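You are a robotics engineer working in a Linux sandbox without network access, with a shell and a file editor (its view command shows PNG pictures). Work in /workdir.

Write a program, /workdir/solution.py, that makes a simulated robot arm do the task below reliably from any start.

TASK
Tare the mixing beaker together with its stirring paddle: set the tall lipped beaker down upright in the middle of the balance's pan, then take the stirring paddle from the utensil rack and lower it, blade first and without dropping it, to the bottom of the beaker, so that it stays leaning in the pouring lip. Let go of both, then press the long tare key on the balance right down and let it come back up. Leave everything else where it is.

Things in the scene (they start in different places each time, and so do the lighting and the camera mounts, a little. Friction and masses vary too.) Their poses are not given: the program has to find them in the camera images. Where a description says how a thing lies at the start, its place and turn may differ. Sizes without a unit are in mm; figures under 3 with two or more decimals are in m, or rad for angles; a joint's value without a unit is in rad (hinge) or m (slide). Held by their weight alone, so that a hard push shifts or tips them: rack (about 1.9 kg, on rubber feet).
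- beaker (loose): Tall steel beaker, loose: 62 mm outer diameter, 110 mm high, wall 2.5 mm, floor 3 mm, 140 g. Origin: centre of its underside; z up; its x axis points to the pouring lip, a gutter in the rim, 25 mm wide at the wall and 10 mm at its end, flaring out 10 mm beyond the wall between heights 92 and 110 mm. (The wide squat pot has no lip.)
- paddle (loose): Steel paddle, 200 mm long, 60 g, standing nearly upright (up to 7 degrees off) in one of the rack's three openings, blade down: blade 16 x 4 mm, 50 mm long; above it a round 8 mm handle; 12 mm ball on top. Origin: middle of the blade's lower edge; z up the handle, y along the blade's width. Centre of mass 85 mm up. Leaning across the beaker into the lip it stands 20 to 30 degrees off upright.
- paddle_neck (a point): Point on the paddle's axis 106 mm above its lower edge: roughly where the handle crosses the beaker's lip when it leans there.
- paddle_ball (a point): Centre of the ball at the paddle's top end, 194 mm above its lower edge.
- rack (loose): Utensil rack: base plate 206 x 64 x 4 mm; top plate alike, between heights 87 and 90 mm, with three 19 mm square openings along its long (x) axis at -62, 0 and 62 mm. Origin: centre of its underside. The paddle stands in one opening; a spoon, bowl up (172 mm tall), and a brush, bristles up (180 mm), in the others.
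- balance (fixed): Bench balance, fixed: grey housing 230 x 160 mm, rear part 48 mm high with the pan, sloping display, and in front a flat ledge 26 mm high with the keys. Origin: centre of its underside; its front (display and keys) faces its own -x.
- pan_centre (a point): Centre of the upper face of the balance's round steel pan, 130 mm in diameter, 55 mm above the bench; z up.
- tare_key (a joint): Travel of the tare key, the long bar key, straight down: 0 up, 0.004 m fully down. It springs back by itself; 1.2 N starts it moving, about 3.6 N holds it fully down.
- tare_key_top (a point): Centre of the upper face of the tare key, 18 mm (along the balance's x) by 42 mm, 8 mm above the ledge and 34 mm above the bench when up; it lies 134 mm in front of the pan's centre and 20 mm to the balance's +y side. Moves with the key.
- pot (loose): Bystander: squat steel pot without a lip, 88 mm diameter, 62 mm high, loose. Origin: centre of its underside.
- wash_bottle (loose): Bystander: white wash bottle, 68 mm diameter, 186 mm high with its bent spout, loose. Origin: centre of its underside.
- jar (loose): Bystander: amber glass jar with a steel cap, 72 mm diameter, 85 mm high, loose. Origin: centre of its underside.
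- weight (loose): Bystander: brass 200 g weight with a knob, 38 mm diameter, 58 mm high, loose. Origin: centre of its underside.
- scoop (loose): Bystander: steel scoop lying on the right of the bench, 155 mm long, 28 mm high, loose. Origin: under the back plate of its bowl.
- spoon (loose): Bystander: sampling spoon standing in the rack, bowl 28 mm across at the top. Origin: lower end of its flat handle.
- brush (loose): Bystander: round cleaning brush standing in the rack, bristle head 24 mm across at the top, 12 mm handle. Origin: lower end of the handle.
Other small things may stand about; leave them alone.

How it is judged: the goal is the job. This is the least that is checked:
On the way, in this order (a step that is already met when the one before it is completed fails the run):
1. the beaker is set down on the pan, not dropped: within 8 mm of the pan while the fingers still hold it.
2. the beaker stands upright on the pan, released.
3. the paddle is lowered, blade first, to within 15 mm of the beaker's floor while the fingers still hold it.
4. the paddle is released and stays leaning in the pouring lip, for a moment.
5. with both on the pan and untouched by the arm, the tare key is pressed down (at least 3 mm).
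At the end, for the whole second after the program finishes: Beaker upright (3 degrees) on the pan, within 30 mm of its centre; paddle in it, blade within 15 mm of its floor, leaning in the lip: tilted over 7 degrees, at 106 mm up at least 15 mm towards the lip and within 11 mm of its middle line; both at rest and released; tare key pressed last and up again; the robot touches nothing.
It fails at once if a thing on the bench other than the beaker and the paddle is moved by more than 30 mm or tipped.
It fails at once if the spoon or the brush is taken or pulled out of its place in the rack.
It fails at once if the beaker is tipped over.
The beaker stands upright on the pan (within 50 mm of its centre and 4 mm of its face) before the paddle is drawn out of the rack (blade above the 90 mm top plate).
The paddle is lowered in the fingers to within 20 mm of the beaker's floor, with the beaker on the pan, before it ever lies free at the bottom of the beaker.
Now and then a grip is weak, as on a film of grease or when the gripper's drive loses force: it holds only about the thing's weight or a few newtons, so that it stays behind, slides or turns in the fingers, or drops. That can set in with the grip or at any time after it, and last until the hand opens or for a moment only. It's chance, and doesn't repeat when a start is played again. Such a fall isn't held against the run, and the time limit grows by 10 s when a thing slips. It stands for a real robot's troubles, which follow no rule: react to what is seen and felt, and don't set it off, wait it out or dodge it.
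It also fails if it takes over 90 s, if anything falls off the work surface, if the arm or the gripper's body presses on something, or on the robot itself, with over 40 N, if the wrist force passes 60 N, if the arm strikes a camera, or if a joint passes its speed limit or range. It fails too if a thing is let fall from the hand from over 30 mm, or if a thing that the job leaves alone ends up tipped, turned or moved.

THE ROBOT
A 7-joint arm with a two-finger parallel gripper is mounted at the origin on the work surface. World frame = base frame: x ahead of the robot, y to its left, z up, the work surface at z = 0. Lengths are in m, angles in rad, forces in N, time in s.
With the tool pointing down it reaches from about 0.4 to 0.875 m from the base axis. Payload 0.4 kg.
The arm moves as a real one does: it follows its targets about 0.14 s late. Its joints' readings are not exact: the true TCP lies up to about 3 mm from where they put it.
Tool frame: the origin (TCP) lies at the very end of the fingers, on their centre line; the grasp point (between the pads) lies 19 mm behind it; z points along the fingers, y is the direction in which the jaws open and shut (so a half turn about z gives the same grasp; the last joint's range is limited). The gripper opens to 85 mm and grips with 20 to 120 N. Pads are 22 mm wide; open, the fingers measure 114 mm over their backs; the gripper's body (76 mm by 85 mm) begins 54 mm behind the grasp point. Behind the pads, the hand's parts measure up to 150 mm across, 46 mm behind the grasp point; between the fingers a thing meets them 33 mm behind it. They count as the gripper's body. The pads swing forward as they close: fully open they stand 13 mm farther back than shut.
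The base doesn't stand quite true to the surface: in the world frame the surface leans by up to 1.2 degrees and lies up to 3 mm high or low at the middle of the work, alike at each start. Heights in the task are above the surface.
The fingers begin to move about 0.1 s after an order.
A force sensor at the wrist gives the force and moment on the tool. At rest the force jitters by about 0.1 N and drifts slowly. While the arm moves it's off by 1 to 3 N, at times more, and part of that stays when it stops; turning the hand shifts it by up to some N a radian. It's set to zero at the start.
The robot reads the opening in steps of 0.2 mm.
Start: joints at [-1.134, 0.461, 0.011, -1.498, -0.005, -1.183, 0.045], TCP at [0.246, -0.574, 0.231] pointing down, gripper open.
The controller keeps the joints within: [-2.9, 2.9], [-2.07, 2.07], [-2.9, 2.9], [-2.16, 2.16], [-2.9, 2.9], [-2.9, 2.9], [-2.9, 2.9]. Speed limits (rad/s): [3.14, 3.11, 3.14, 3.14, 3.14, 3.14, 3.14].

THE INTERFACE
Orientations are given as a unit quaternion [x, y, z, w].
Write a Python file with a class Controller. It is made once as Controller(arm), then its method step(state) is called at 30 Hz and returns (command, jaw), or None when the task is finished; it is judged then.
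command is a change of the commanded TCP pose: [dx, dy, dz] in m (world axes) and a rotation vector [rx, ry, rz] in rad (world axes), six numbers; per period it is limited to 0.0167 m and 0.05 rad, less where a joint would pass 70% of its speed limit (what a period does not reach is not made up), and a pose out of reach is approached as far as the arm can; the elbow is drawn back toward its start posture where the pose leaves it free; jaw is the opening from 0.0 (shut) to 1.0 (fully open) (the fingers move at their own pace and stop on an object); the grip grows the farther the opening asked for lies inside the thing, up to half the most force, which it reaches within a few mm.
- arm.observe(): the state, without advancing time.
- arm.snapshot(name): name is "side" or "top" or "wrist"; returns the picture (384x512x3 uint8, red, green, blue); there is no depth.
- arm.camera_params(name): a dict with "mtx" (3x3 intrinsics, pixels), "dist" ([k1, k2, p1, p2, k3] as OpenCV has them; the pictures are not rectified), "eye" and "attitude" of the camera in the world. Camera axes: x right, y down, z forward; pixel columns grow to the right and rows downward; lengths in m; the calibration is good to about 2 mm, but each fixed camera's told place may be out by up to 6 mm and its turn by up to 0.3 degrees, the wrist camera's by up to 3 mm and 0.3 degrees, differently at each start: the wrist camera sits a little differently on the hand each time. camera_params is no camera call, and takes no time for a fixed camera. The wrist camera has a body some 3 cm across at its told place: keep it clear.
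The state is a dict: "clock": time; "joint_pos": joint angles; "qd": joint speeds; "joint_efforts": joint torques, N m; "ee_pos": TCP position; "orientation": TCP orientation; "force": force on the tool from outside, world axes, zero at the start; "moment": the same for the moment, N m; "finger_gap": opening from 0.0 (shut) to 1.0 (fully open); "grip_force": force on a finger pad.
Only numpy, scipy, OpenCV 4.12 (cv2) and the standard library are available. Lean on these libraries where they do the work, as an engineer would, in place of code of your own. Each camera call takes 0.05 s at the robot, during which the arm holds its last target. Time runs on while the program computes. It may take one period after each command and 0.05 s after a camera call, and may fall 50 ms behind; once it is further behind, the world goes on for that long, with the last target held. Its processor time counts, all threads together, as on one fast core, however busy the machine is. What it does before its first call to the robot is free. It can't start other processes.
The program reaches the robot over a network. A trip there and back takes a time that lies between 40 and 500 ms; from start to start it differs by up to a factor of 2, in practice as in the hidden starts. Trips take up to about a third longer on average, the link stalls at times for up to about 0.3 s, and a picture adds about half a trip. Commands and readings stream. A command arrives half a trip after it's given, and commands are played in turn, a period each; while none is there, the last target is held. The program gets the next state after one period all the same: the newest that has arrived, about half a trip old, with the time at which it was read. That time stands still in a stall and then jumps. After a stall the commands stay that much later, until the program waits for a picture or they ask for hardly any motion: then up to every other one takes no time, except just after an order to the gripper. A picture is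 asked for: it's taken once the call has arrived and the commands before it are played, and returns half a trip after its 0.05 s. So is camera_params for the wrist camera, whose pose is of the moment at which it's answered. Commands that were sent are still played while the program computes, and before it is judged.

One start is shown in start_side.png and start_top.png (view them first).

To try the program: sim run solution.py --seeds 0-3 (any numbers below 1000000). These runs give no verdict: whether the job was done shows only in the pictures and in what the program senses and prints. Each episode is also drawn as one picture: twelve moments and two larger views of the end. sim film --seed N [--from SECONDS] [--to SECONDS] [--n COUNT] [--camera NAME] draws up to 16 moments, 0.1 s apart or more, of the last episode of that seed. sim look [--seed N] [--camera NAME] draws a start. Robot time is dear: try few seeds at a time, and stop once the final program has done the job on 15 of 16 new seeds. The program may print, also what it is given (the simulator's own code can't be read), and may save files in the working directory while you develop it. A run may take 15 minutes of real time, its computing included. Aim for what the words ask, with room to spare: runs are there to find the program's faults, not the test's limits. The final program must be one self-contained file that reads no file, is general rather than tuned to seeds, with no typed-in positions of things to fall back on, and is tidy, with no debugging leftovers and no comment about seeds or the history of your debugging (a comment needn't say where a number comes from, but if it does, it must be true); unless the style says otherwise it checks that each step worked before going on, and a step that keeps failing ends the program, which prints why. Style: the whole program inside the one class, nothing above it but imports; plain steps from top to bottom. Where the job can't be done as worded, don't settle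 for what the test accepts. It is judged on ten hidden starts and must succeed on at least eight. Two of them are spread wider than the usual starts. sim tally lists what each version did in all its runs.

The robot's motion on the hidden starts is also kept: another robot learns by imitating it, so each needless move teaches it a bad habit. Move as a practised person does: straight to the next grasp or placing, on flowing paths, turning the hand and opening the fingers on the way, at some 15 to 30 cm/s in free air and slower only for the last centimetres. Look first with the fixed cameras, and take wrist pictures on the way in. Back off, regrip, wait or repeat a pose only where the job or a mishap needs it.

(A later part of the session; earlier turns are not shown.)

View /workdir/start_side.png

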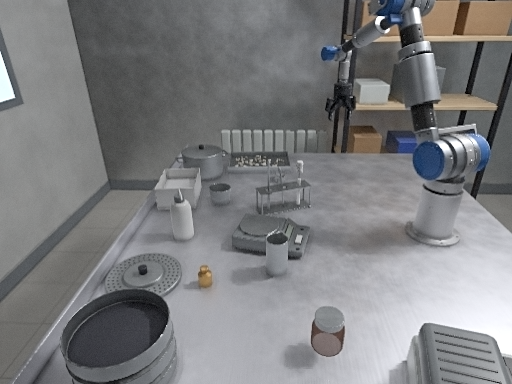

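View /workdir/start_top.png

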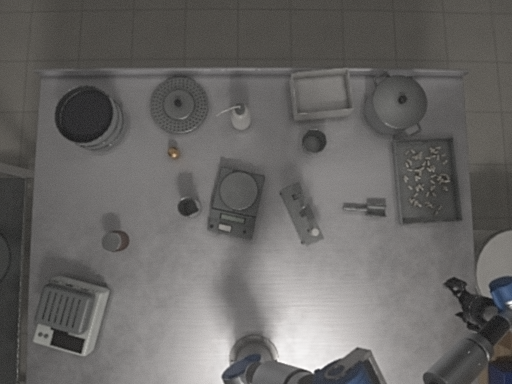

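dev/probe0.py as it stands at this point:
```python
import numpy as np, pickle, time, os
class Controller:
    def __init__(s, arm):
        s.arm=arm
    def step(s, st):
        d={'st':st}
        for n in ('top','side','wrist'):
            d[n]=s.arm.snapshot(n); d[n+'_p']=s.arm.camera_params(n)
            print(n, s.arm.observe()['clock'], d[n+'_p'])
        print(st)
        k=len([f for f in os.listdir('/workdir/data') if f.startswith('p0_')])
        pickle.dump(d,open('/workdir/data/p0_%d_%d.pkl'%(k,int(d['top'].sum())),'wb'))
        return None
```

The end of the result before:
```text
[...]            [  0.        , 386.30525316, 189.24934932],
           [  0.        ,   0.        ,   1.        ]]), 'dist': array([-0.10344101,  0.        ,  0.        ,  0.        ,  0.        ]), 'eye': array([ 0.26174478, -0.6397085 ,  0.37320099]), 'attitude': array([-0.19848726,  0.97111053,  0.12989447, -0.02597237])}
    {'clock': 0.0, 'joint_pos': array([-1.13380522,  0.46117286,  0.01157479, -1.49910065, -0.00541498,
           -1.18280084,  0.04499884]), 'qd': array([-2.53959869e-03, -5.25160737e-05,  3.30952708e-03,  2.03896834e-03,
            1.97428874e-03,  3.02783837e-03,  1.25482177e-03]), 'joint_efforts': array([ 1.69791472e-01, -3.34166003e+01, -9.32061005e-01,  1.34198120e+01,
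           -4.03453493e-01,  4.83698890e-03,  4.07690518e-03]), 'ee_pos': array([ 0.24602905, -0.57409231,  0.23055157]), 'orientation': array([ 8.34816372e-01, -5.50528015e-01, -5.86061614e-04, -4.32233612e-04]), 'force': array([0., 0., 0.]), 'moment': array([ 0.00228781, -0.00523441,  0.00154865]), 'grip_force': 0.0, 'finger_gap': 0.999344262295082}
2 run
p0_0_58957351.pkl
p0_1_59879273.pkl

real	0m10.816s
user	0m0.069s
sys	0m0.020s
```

```bash
cd /workdir; time sim run dev/probe0.py --seeds 2-15 | grep seed; ls data; cat > dev/u.py <<'E'
import numpy as np, pickle, glob, cv2
from scipy.spatial.transform import Rotation as R
def load(pre):
    fs=sorted(glob.glob('/workdir/data/%s_*.pkl'%pre),key=lambda f:int(f.split('_')[1]))
    return [pickle.load(open(f,'rb')) for f in fs]
def proj(p,X):
    X=np.asarray(X,float); c=(X-p['eye'])@R.from_quat(p['attitude']).as_matrix()
    u=c[...,:2]/c[...,2:]; u=u*(1+p['dist'][0]*(u**2).sum(-1,keepdims=True))
    return u*p['mtx'][0,0]+p['mtx'][:2,2]
def ortho(im,p,z=0,res=.002,xr=(.2,.95),yr=(-.55,.55)):
    xs=np.arange(xr[1],xr[0],-res); ys=np.arange(yr[1],yr[0],-res)
    X,Y=np.meshgrid(xs,ys,indexing='ij'); uv=proj(p,np.dstack([X,Y,X*0+z])).astype(np.float32)
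    return cv2.remap(im,uv[...,0],uv[...,1],cv2.INTER_CUBIC)
def grid(ims,n):
    ims=list(ims)
    while len(ims)%n: ims.append(ims[0]*0)
    return np.vstack([np.hstack(ims[i:i+n]) for i in range(0,len(ims),n)])
def save(f,im): cv2.imwrite('/workdir/pics/'+f,im[...,::-1] if im.ndim==3 else im)
E
cd dev; python -c "
from u import *
D=load('p0')
save('a.png',grid([ortho(d['top'],d['top_p'],.03,.0017) for d in D[:9]],3))
save('b.png',grid([ortho(d['top'],d['top_p'],.03,.0017) for d in D[9:]],3))
save('c.png',grid([cv2.resize(d['side'][130:360,130:400],None,fx=2.4,fy=2.4,interpolation=cv2.INTER_CUBIC) for d in D[:9]],3))
d=D[0];Rt=R.from_quat(d['st']['orientation']);print(Rt.as_matrix(),Rt.inv().apply(d['wrist_p']['eye']-d['st']['ee_pos']),(Rt.inv()*R.from_quat(d['wrist_p']['attitude'])).as_matrix())
"
```

```text
seed 2: ran (2.02 s)
seed 3: ran (1.79 s)
seed 4: ran (1.91 s)
seed 5: ran (1.86 s)
seed 6: ran (1.78 s)
seed 7: ran (1.8 s)
seed 8: ran (1.92 s)
seed 9: ran (1.77 s)
seed 10: ran (2.07 s)
seed 11: ran (1.99 s)
seed 12: ran (2.07 s)
seed 13: ran (1.8 s)
seed 14: ran (1.93 s)
seed 15: ran (1.8 s)
p0_0_58957351.pkl
p0_10_53936171.pkl
p0_11_60591180.pkl
p0_12_58761667.pkl
p0_13_55644128.pkl
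p0_14_57624114.pkl
p0_15_57681612.pkl
p0_1_59879273.pkl
p0_2_60247810.pkl
p0_3_56139562.pkl
p0_4_60064801.pkl
p0_5_58376914.pkl
p0_6_59592230.pkl
p0_7_58752292.pkl
p0_8_51368552.pkl
p0_9_58537392.pkl
[[ 3.93837122e-01 -9.19180107e-01 -5.02594236e-04]
 [-9.19179093e-01 -3.93837435e-01  1.36695807e-03]
 [-1.45442109e-03 -7.63847168e-05 -9.99998939e-01]] [ 0.066295    0.01138562 -0.14274687] [[-0.00172081 -0.96528631 -0.26118839]
 [ 0.99999797 -0.00138765 -0.00145995]
 [ 0.00104683 -0.26119037  0.96528674]]

real	0m55.476s
user	0m0.055s
sys	0m0.017s
```

View /workdir/pics/a.png

View /workdir/pics/b.png

View /workdir/pics/c.png

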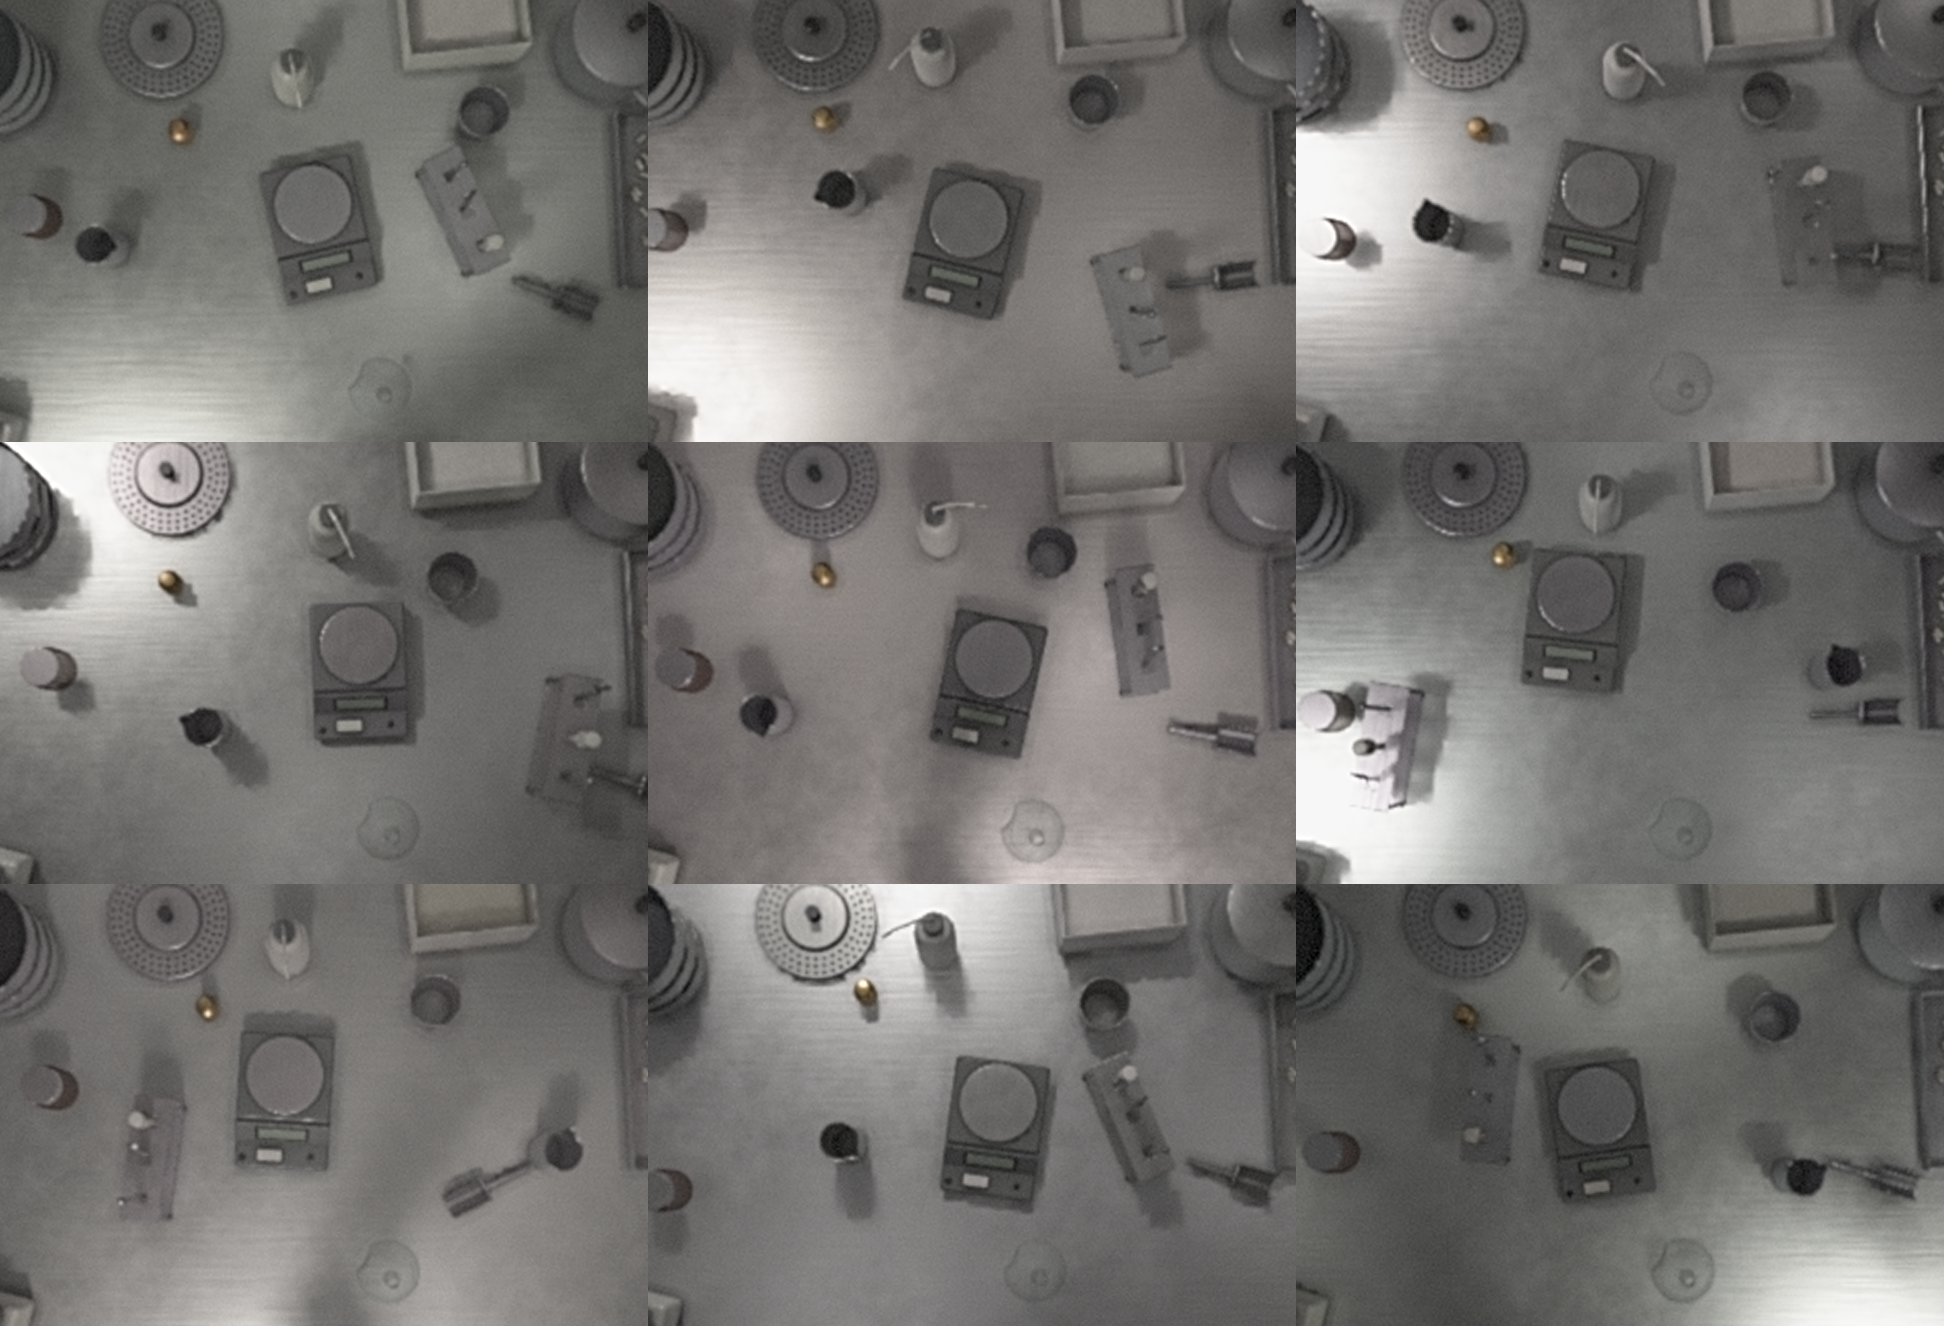

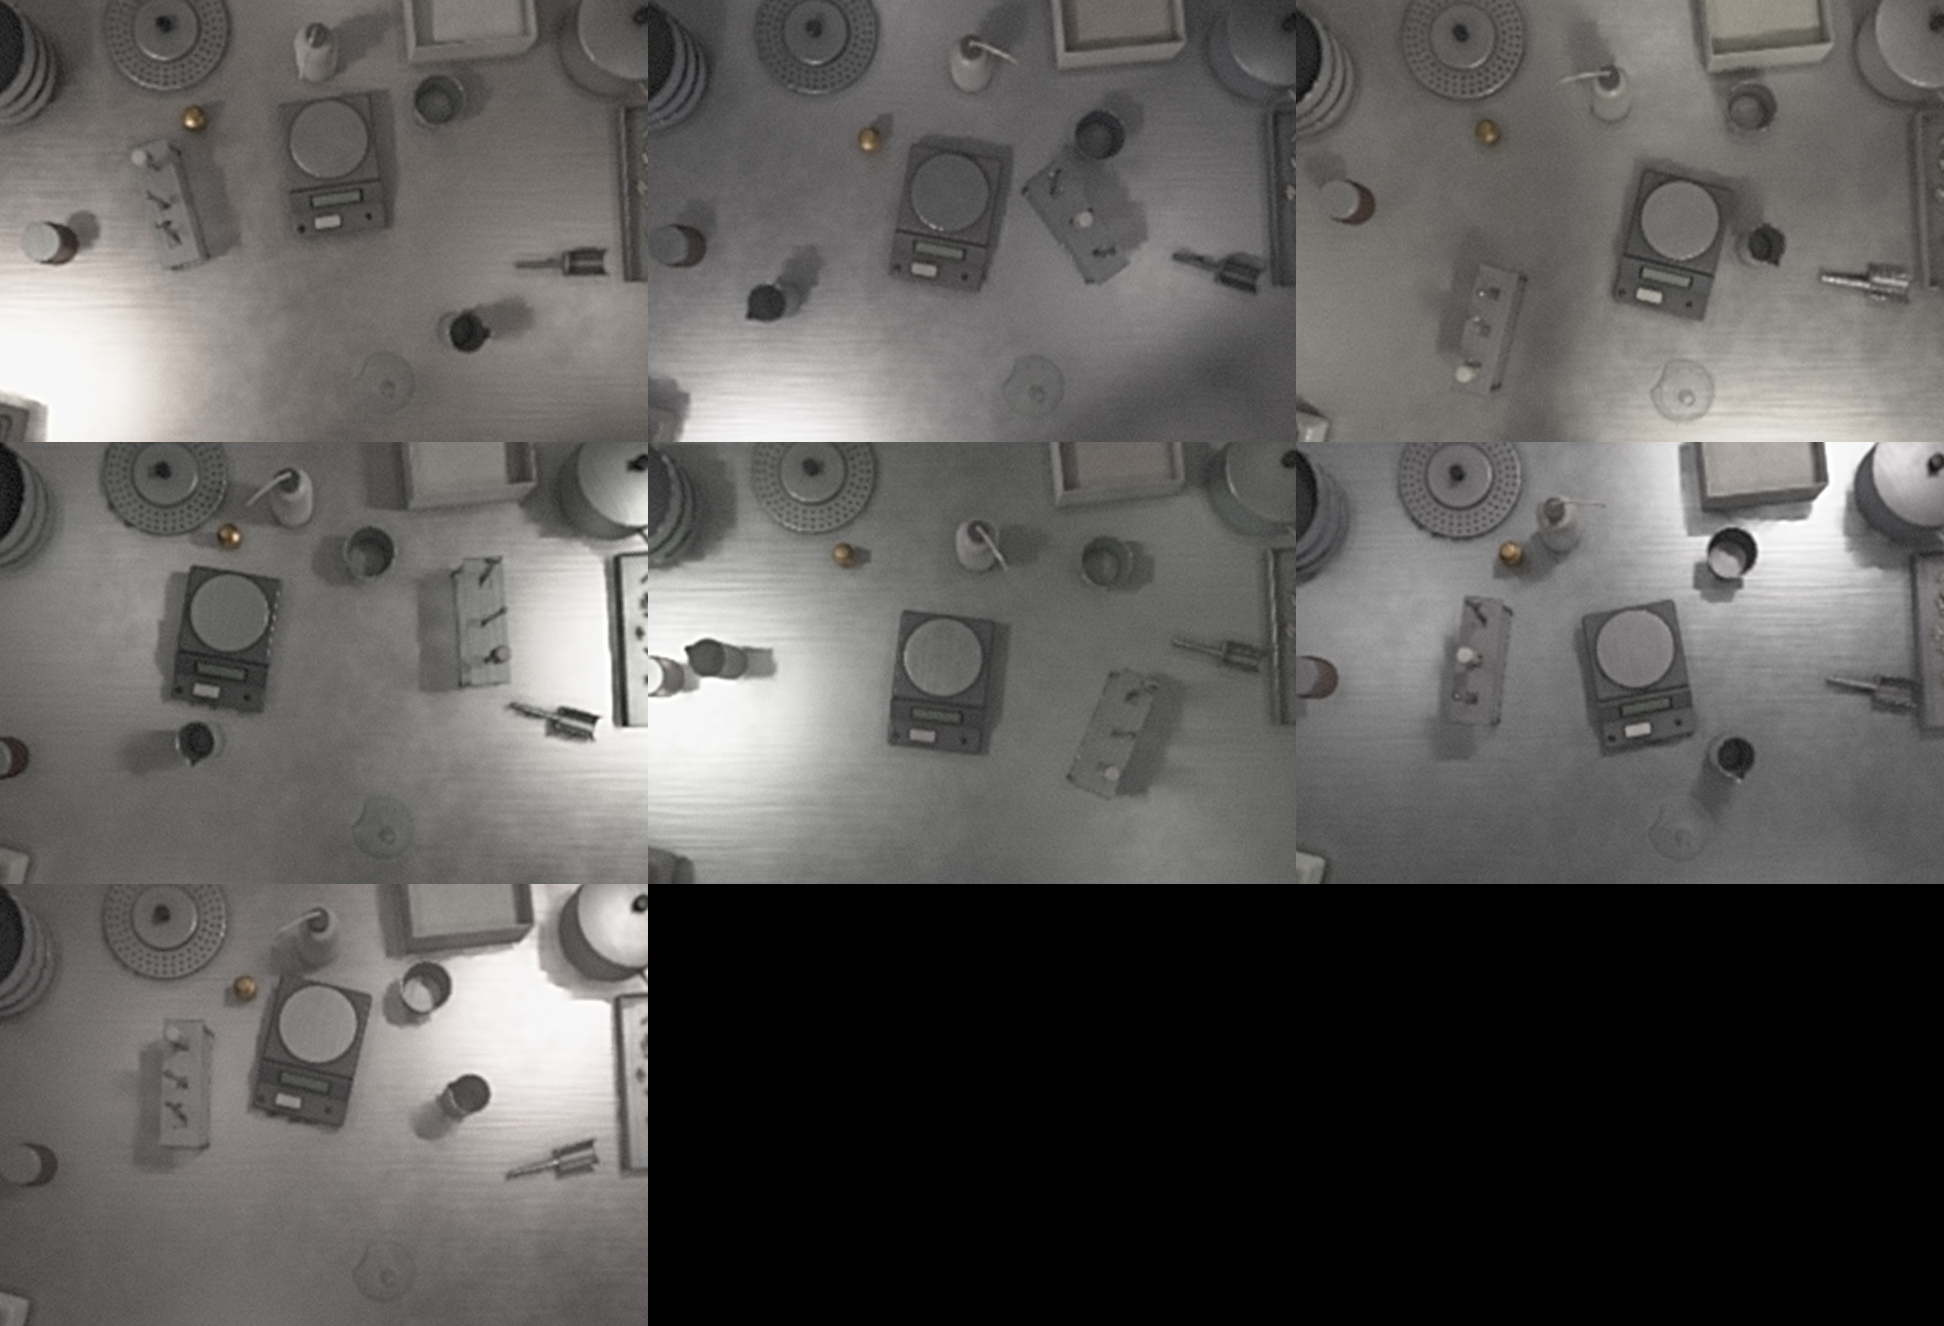

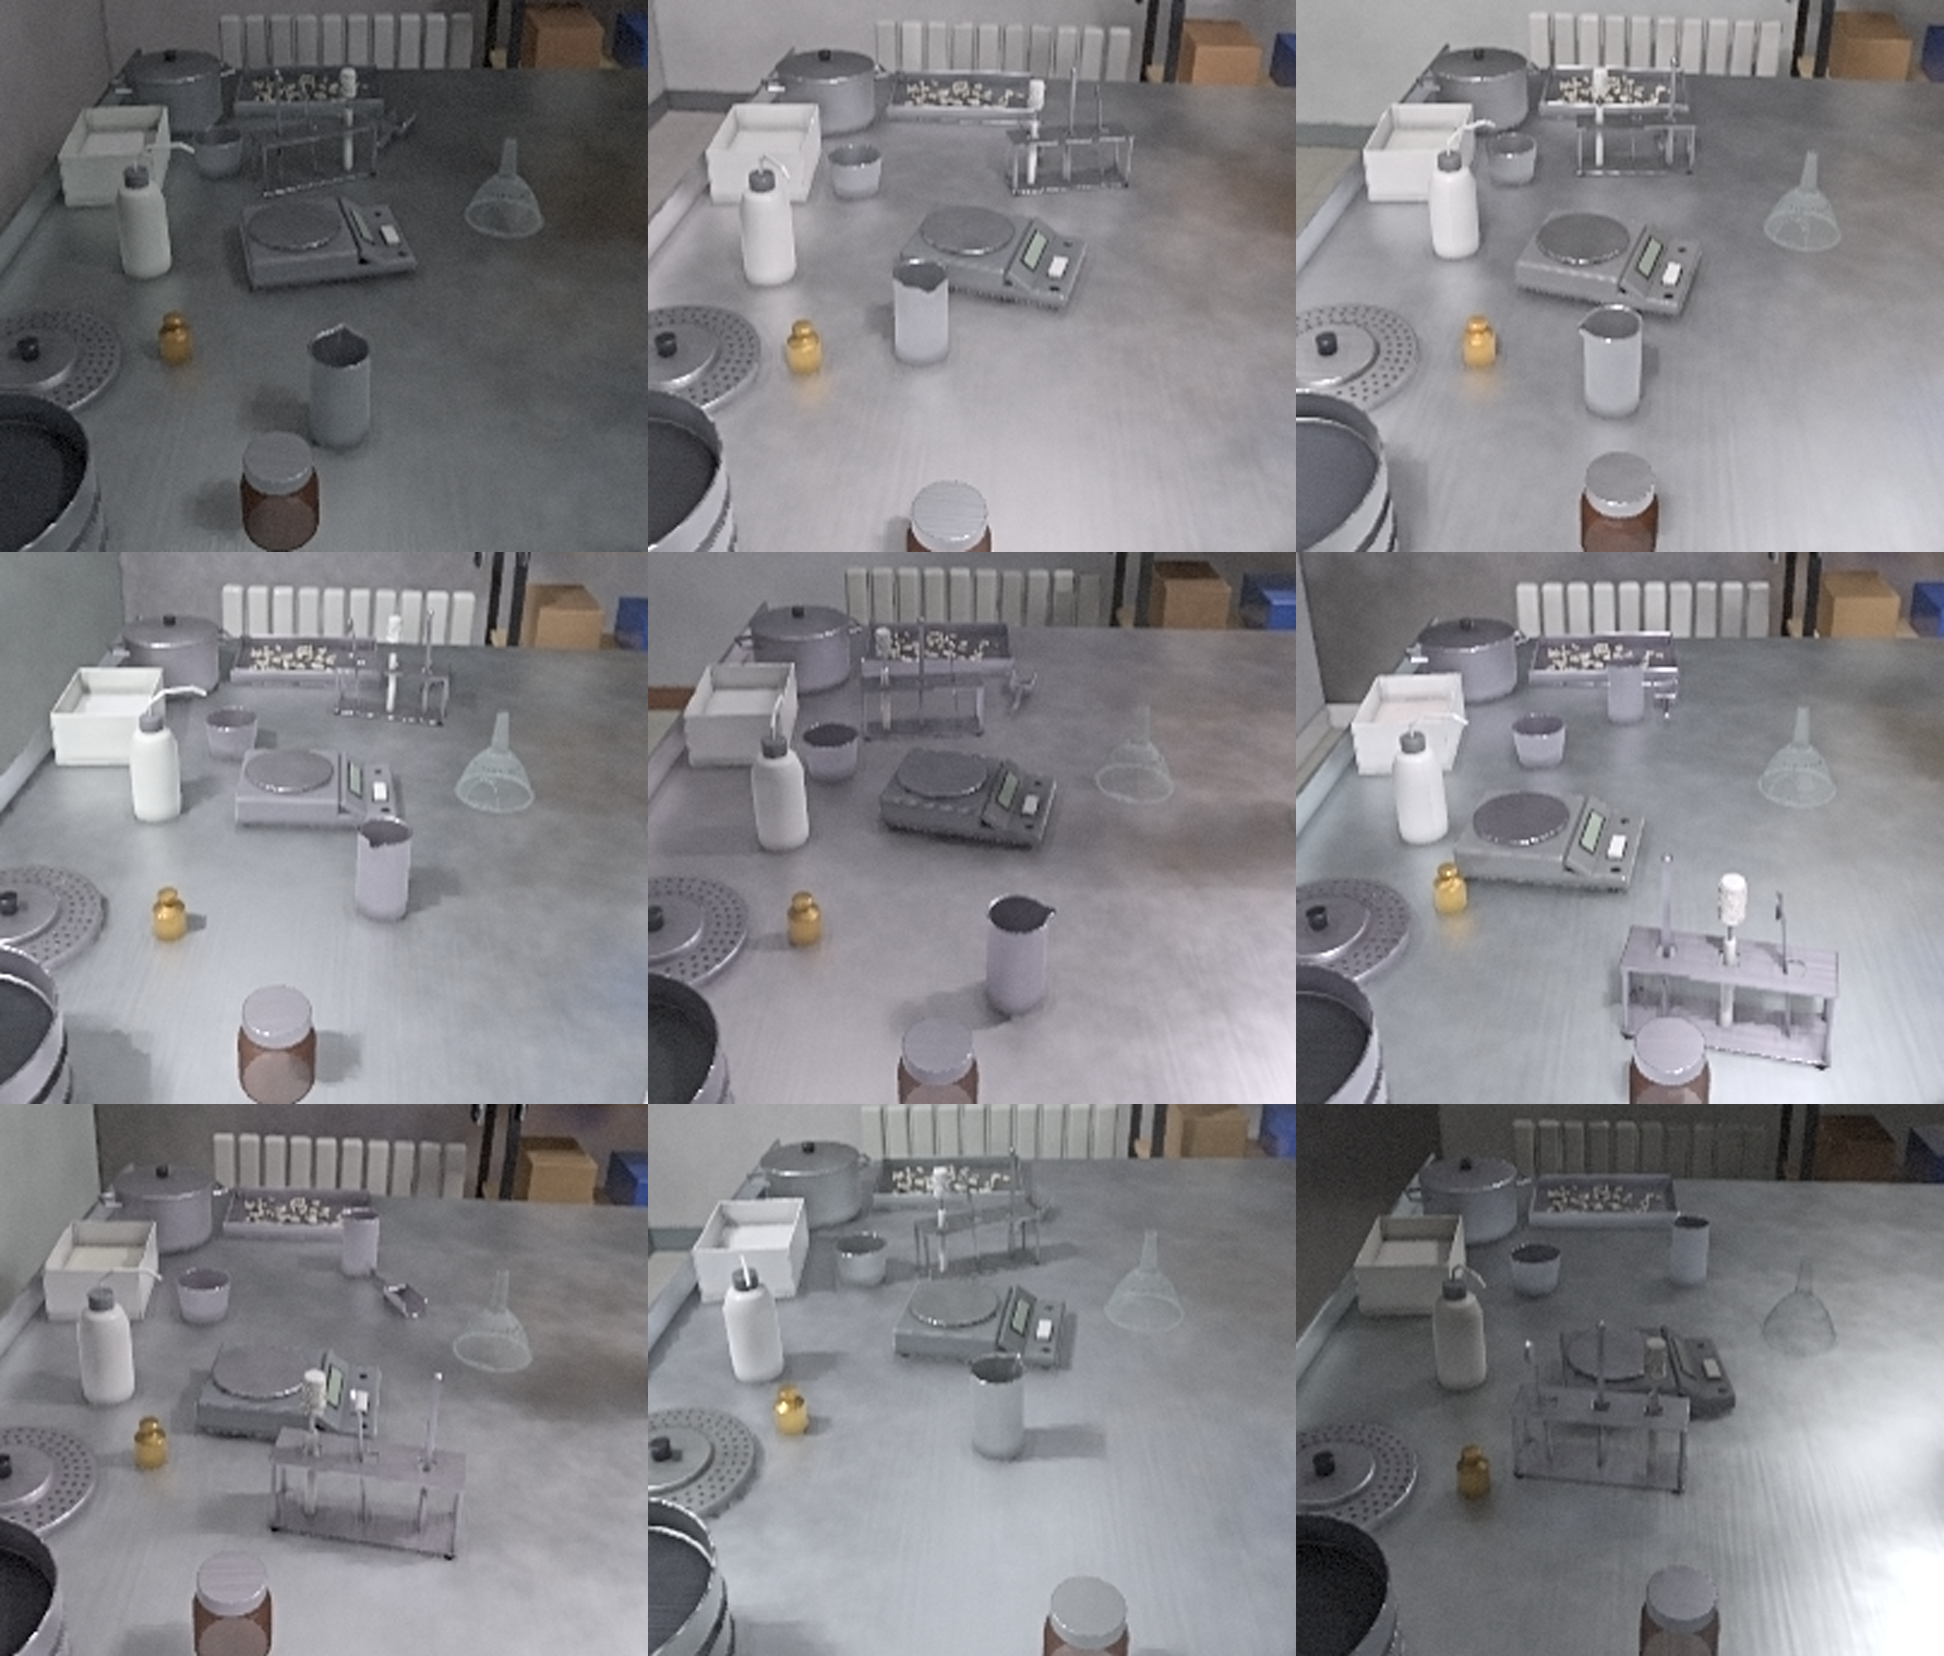

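```bash
cd /workdir; cat > dev/probe1.py <<'E'
import numpy as np, pickle, time, os
from scipy.spatial.transform import Rotation as R
def down(yaw,tilt=0): return R.from_euler('z',yaw)*R.from_euler('x',np.pi)*R.from_euler('y',tilt)
class Controller:
    def __init__(s, arm):
        s.arm=arm; s.g=s.run(); s.jaw=1.; s.out=[]
    def step(s, st):
        s.st=st
        c=next(s.g,None)
        return None if c is None else (c,s.jaw)
    def move(s,p,r,T=None):
        p=np.array(p,float); p0,r0=s.p,s.r; w=(r*r0.inv()).as_rotvec()
        T=T or max(.6,np.linalg.norm(p-p0)/.2,np.linalg.norm(w)/.7); n=int(T*30)
        u=np.linspace(0,1,n+1); u=u**3*(10-15*u+6*u*u)
        for d in np.diff(u): yield np.r_[(p-p0)*d,w*d]
        s.p,s.r=p,r
        for i in range(12):
            yield np.zeros(6)
            if i%3==2: print('  ',np.round((s.st['ee_pos']-p)*1e3,2),end='')
        print(s.st['clock'],np.round((R.from_quat(s.st['orientation'])*r.inv()).as_rotvec(),4),s.st['force'].round(2),s.st['moment'].round(3),s.st['joint_pos'].round(2))
        s.out.append((s.arm.snapshot('wrist'),s.arm.camera_params('wrist'),s.arm.observe()))
    def run(s):
        s.p=s.st['ee_pos'].copy(); s.r=R.from_quat(s.st['orientation'])
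        yield from s.move([.425,-.33,.28],down(-1.2))
        yield from s.move([.425,-.265,.24],down(-1.2))
        yield from s.move([.425,-.265,.24],down(0.25))
        yield from s.move([.44,-.37,.24],down(-1.3,-.5))
        yield from s.move([.46,-.42,.15],down(-1.3,-.9))
        yield from s.move([.46,-.42,.3],down(-1.3,0))
        yield from s.move([.53,.0,.25],down(0))
        yield from s.move([.616,.217,.2],down(0))
        yield from s.move([.616,.217,.14],down(0))
        s.jaw=0
        yield from s.move([.616,.217,.2],down(0))
        pickle.dump(s.out,open('/workdir/data/p1.pkl','wb'))
E
sim run dev/probe1.py --seeds 1; cd dev; python -c "
from u import *
D=pickle.load(open('../data/p1.pkl','rb'))
save('a.png',grid([cv2.resize(d[0],None,fx=1.3,fy=1.3,interpolation=cv2.INTER_CUBIC) for d in D],3))"
```

View /workdir/pics/a.png

```text
seed 1: ran (20.25 s)
  peaks (forces smoothed over 0.04 s; joint_speed as a share of its limit): {'wrist_N': 2.13, 'joint_speed': 0.41}
  printed:
       [-0.55 -1.67  1.13]   [0.8  0.53 1.12]   [0.35 0.67 1.2 ]   [-0.7   0.06  1.28]1.9 [-0.0031 -0.0001  0.0007] [ 0.   -0.04  0.2 ] [-0.002  0.007  0.001] [-0.67  0.24  0.07 -1.68 -0.02 -1.22  0.6 ]
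       [ 0.81 -3.74  0.71]   [ 1.15 -0.48 -0.12]   [ 0.66 -0.82  0.29]   [ 0.25 -1.05  0.5 ]3.1083 [-0.0012  0.0001 -0.001 ] [-0.06 -0.15 -0.  ] [-0.002  0.001  0.001] [-0.54  0.21  0.04 -1.82 -0.01 -1.11  0.7 ]
       [ 0.38 -0.06  1.12]   [-0.33 -0.4   1.18]   [-0.88 -0.45  1.26]   [-1.23 -0.21  1.36]5.7917 [-0.0014 -0.0016  0.0003] [ 1.    4.88 -0.21] [ 0.026 -0.004  0.081] [-0.57  0.2   0.07 -1.83 -0.02 -1.11 -0.74]
       [0.76 0.56 0.17]   [ 1.2   0.31 -0.12]   [ 1.14 -0.38 -0.48]   [ 1.12 -0.84 -0.99]8.7 [0.0014 0.0012 0.0002] [-0.13 -1.12 -2.26] [-0.295 -0.096  0.001] [-0.77  0.64 -0.02 -1.27  0.25 -1.68  0.48]
       [-2.83  2.7   5.77]   [-1.82  0.68 -0.58]   [-0.24  0.16  1.73]   [0.37 0.22 2.  ]9.9 [-0.003  -0.0013  0.0006] [-0.32 -1.04 -4.04] [-0.474 -0.151  0.002] [-0.95  1.03  0.19 -0.89  0.26 -2.01  0.54]
       [ 0.58 -0.4   0.87]   [ 0.12 -0.82  0.58]   [-0.14 -1.    0.17]   [-0.11 -0.94  0.09]11.775 [-0.0003  0.0002 -0.0009] [-0.3  -0.19 -0.08] [-0.001 -0.003 -0.002] [-0.72  0.41  0.02 -1.41 -0.01 -1.32  0.61]
       [-1.22  0.25  0.4 ]   [-0.48 -0.71  0.5 ]   [-0.25 -0.93  0.61]   [-0.07 -0.83  0.69]14.5167 [-0.0011 -0.0013  0.0002] [ 1.21  4.05 -0.03] [ 0.023 -0.005  0.067] [-0.14  0.23  0.22 -1.77 -0.06 -1.14  0.1 ]
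       [-1.55 -0.7  -0.09]   [-0.54  0.84  0.44]   [ 0.39 -0.83  1.44]   [ 0.53 -1.2   1.78]16.3 [-0.0006 -0.0036 -0.0014] [1.36 4.09 0.07] [ 0.018 -0.01   0.068] [ 0.23  0.51  0.21 -1.49 -0.11 -1.15  0.46]
       [-0.09 -0.43  3.21]   [-0.01 -0.4   0.65]   [ 0.05 -0.38  0.63]   [-0.27 -0.52  0.61]17.5083 [-0.0004 -0.0008  0.    ] [ 1.53  3.96 -0.04] [ 0.023 -0.011  0.071] [ 0.28  0.58  0.14 -1.54 -0.09 -1.03  0.45]
       [ 0.8  -0.13 -4.12]   [ 0.47 -0.24 -0.29]   [-0.07 -0.43  0.02]   [-0.11 -0.46  0.38]18.7083 [-0.0002 -0.0009 -0.    ] [ 1.51  3.79 -0.13] [ 0.025 -0.009  0.071] [ 0.3   0.52  0.11 -1.47 -0.06 -1.15  0.42]
seed 1 drawn, picture: /workdir/pics/film_17_1.png
1 run
```

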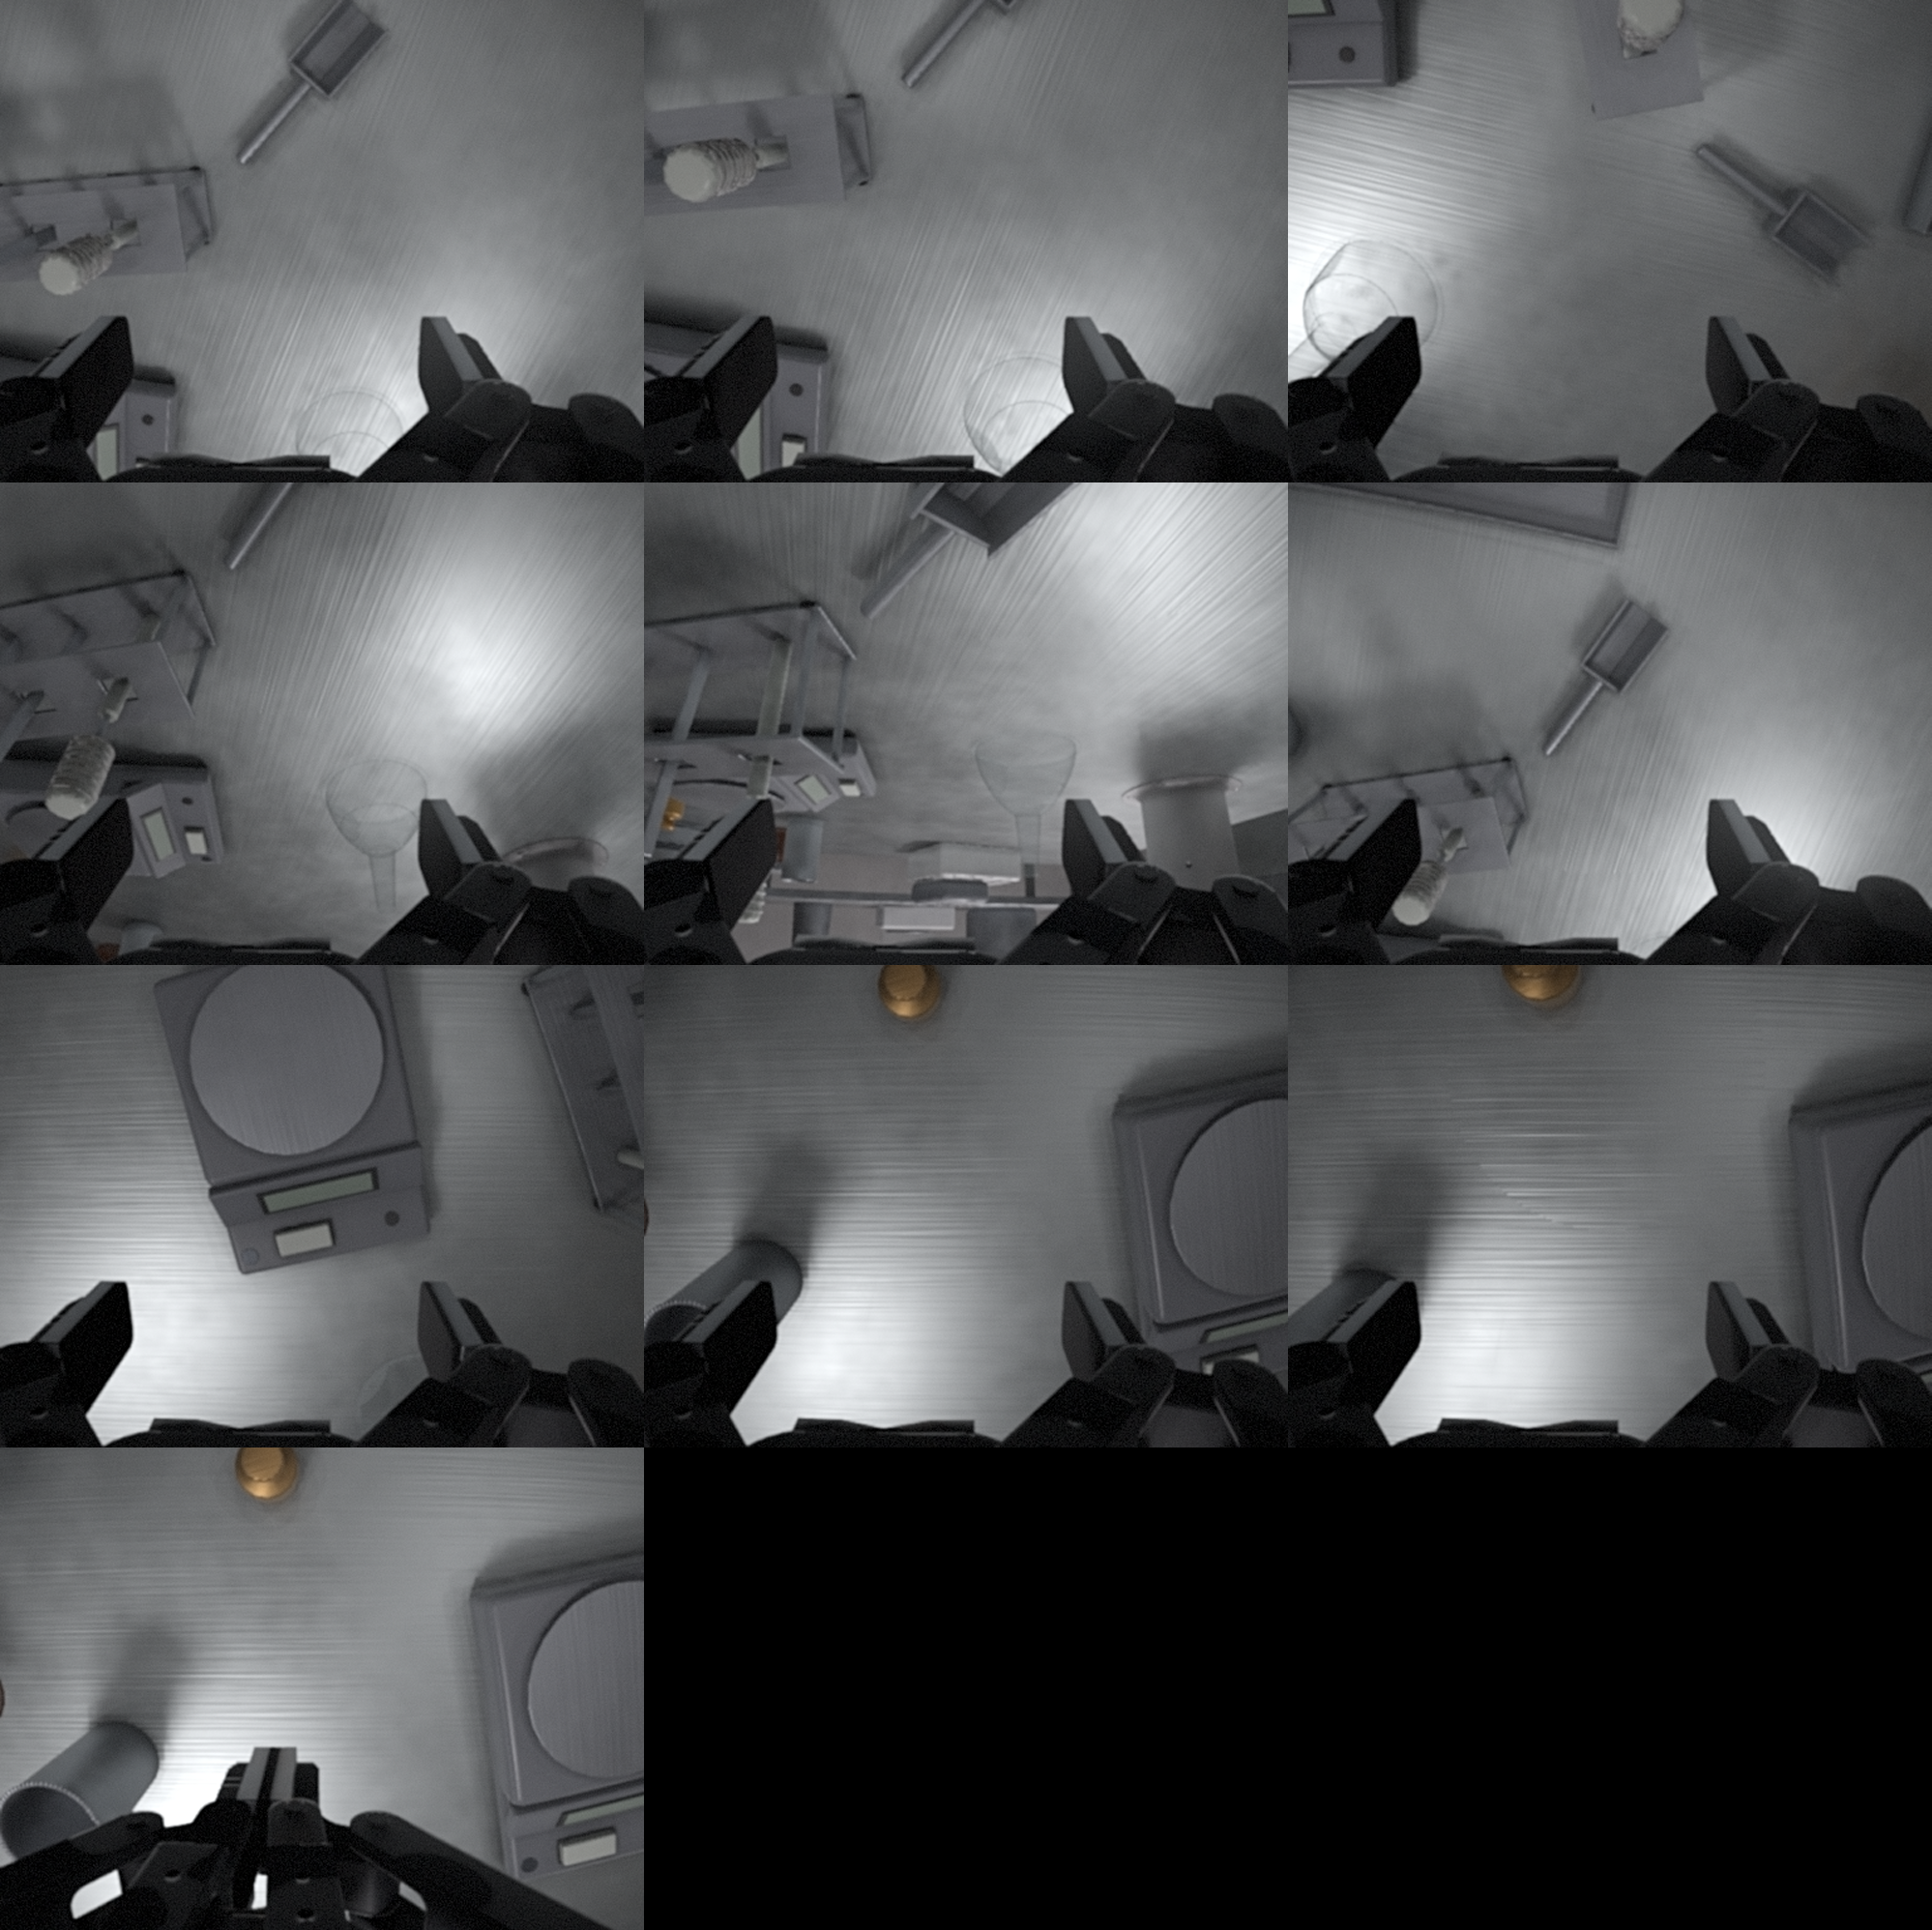

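```bash
cd /workdir; cp data/p1.pkl data/p1a.pkl; sed -i 's/yield from s.move(\[.46,-.42,.15\],down(-1.3,-.9))/yield from s.move([.44,-.37,.22],down(-1.3,-.9))/; s/yield from s.move(\[.44,-.37,.24\],down(-1.3,-.5))/yield from s.move([.43,-.30,.24],down(-1.3,-.5))/' dev/probe1.py; sim run dev/probe1.py --seeds 0 | head -2; cd dev; python -c "
from u import *
D=pickle.load(open('../data/p1.pkl','rb'))
save('a.png',grid([cv2.resize(d[0],None,fx=1.25,fy=1.25,interpolation=cv2.INTER_CUBIC) for d in D[:9]],3))"
```

View /workdir/pics/a.png

```text
seed 0: ran (20.77 s)
  peaks (forces smoothed over 0.04 s; joint_speed as a share of its limit): {'wrist_N': 1.98, 'joint_speed': 0.41}
```

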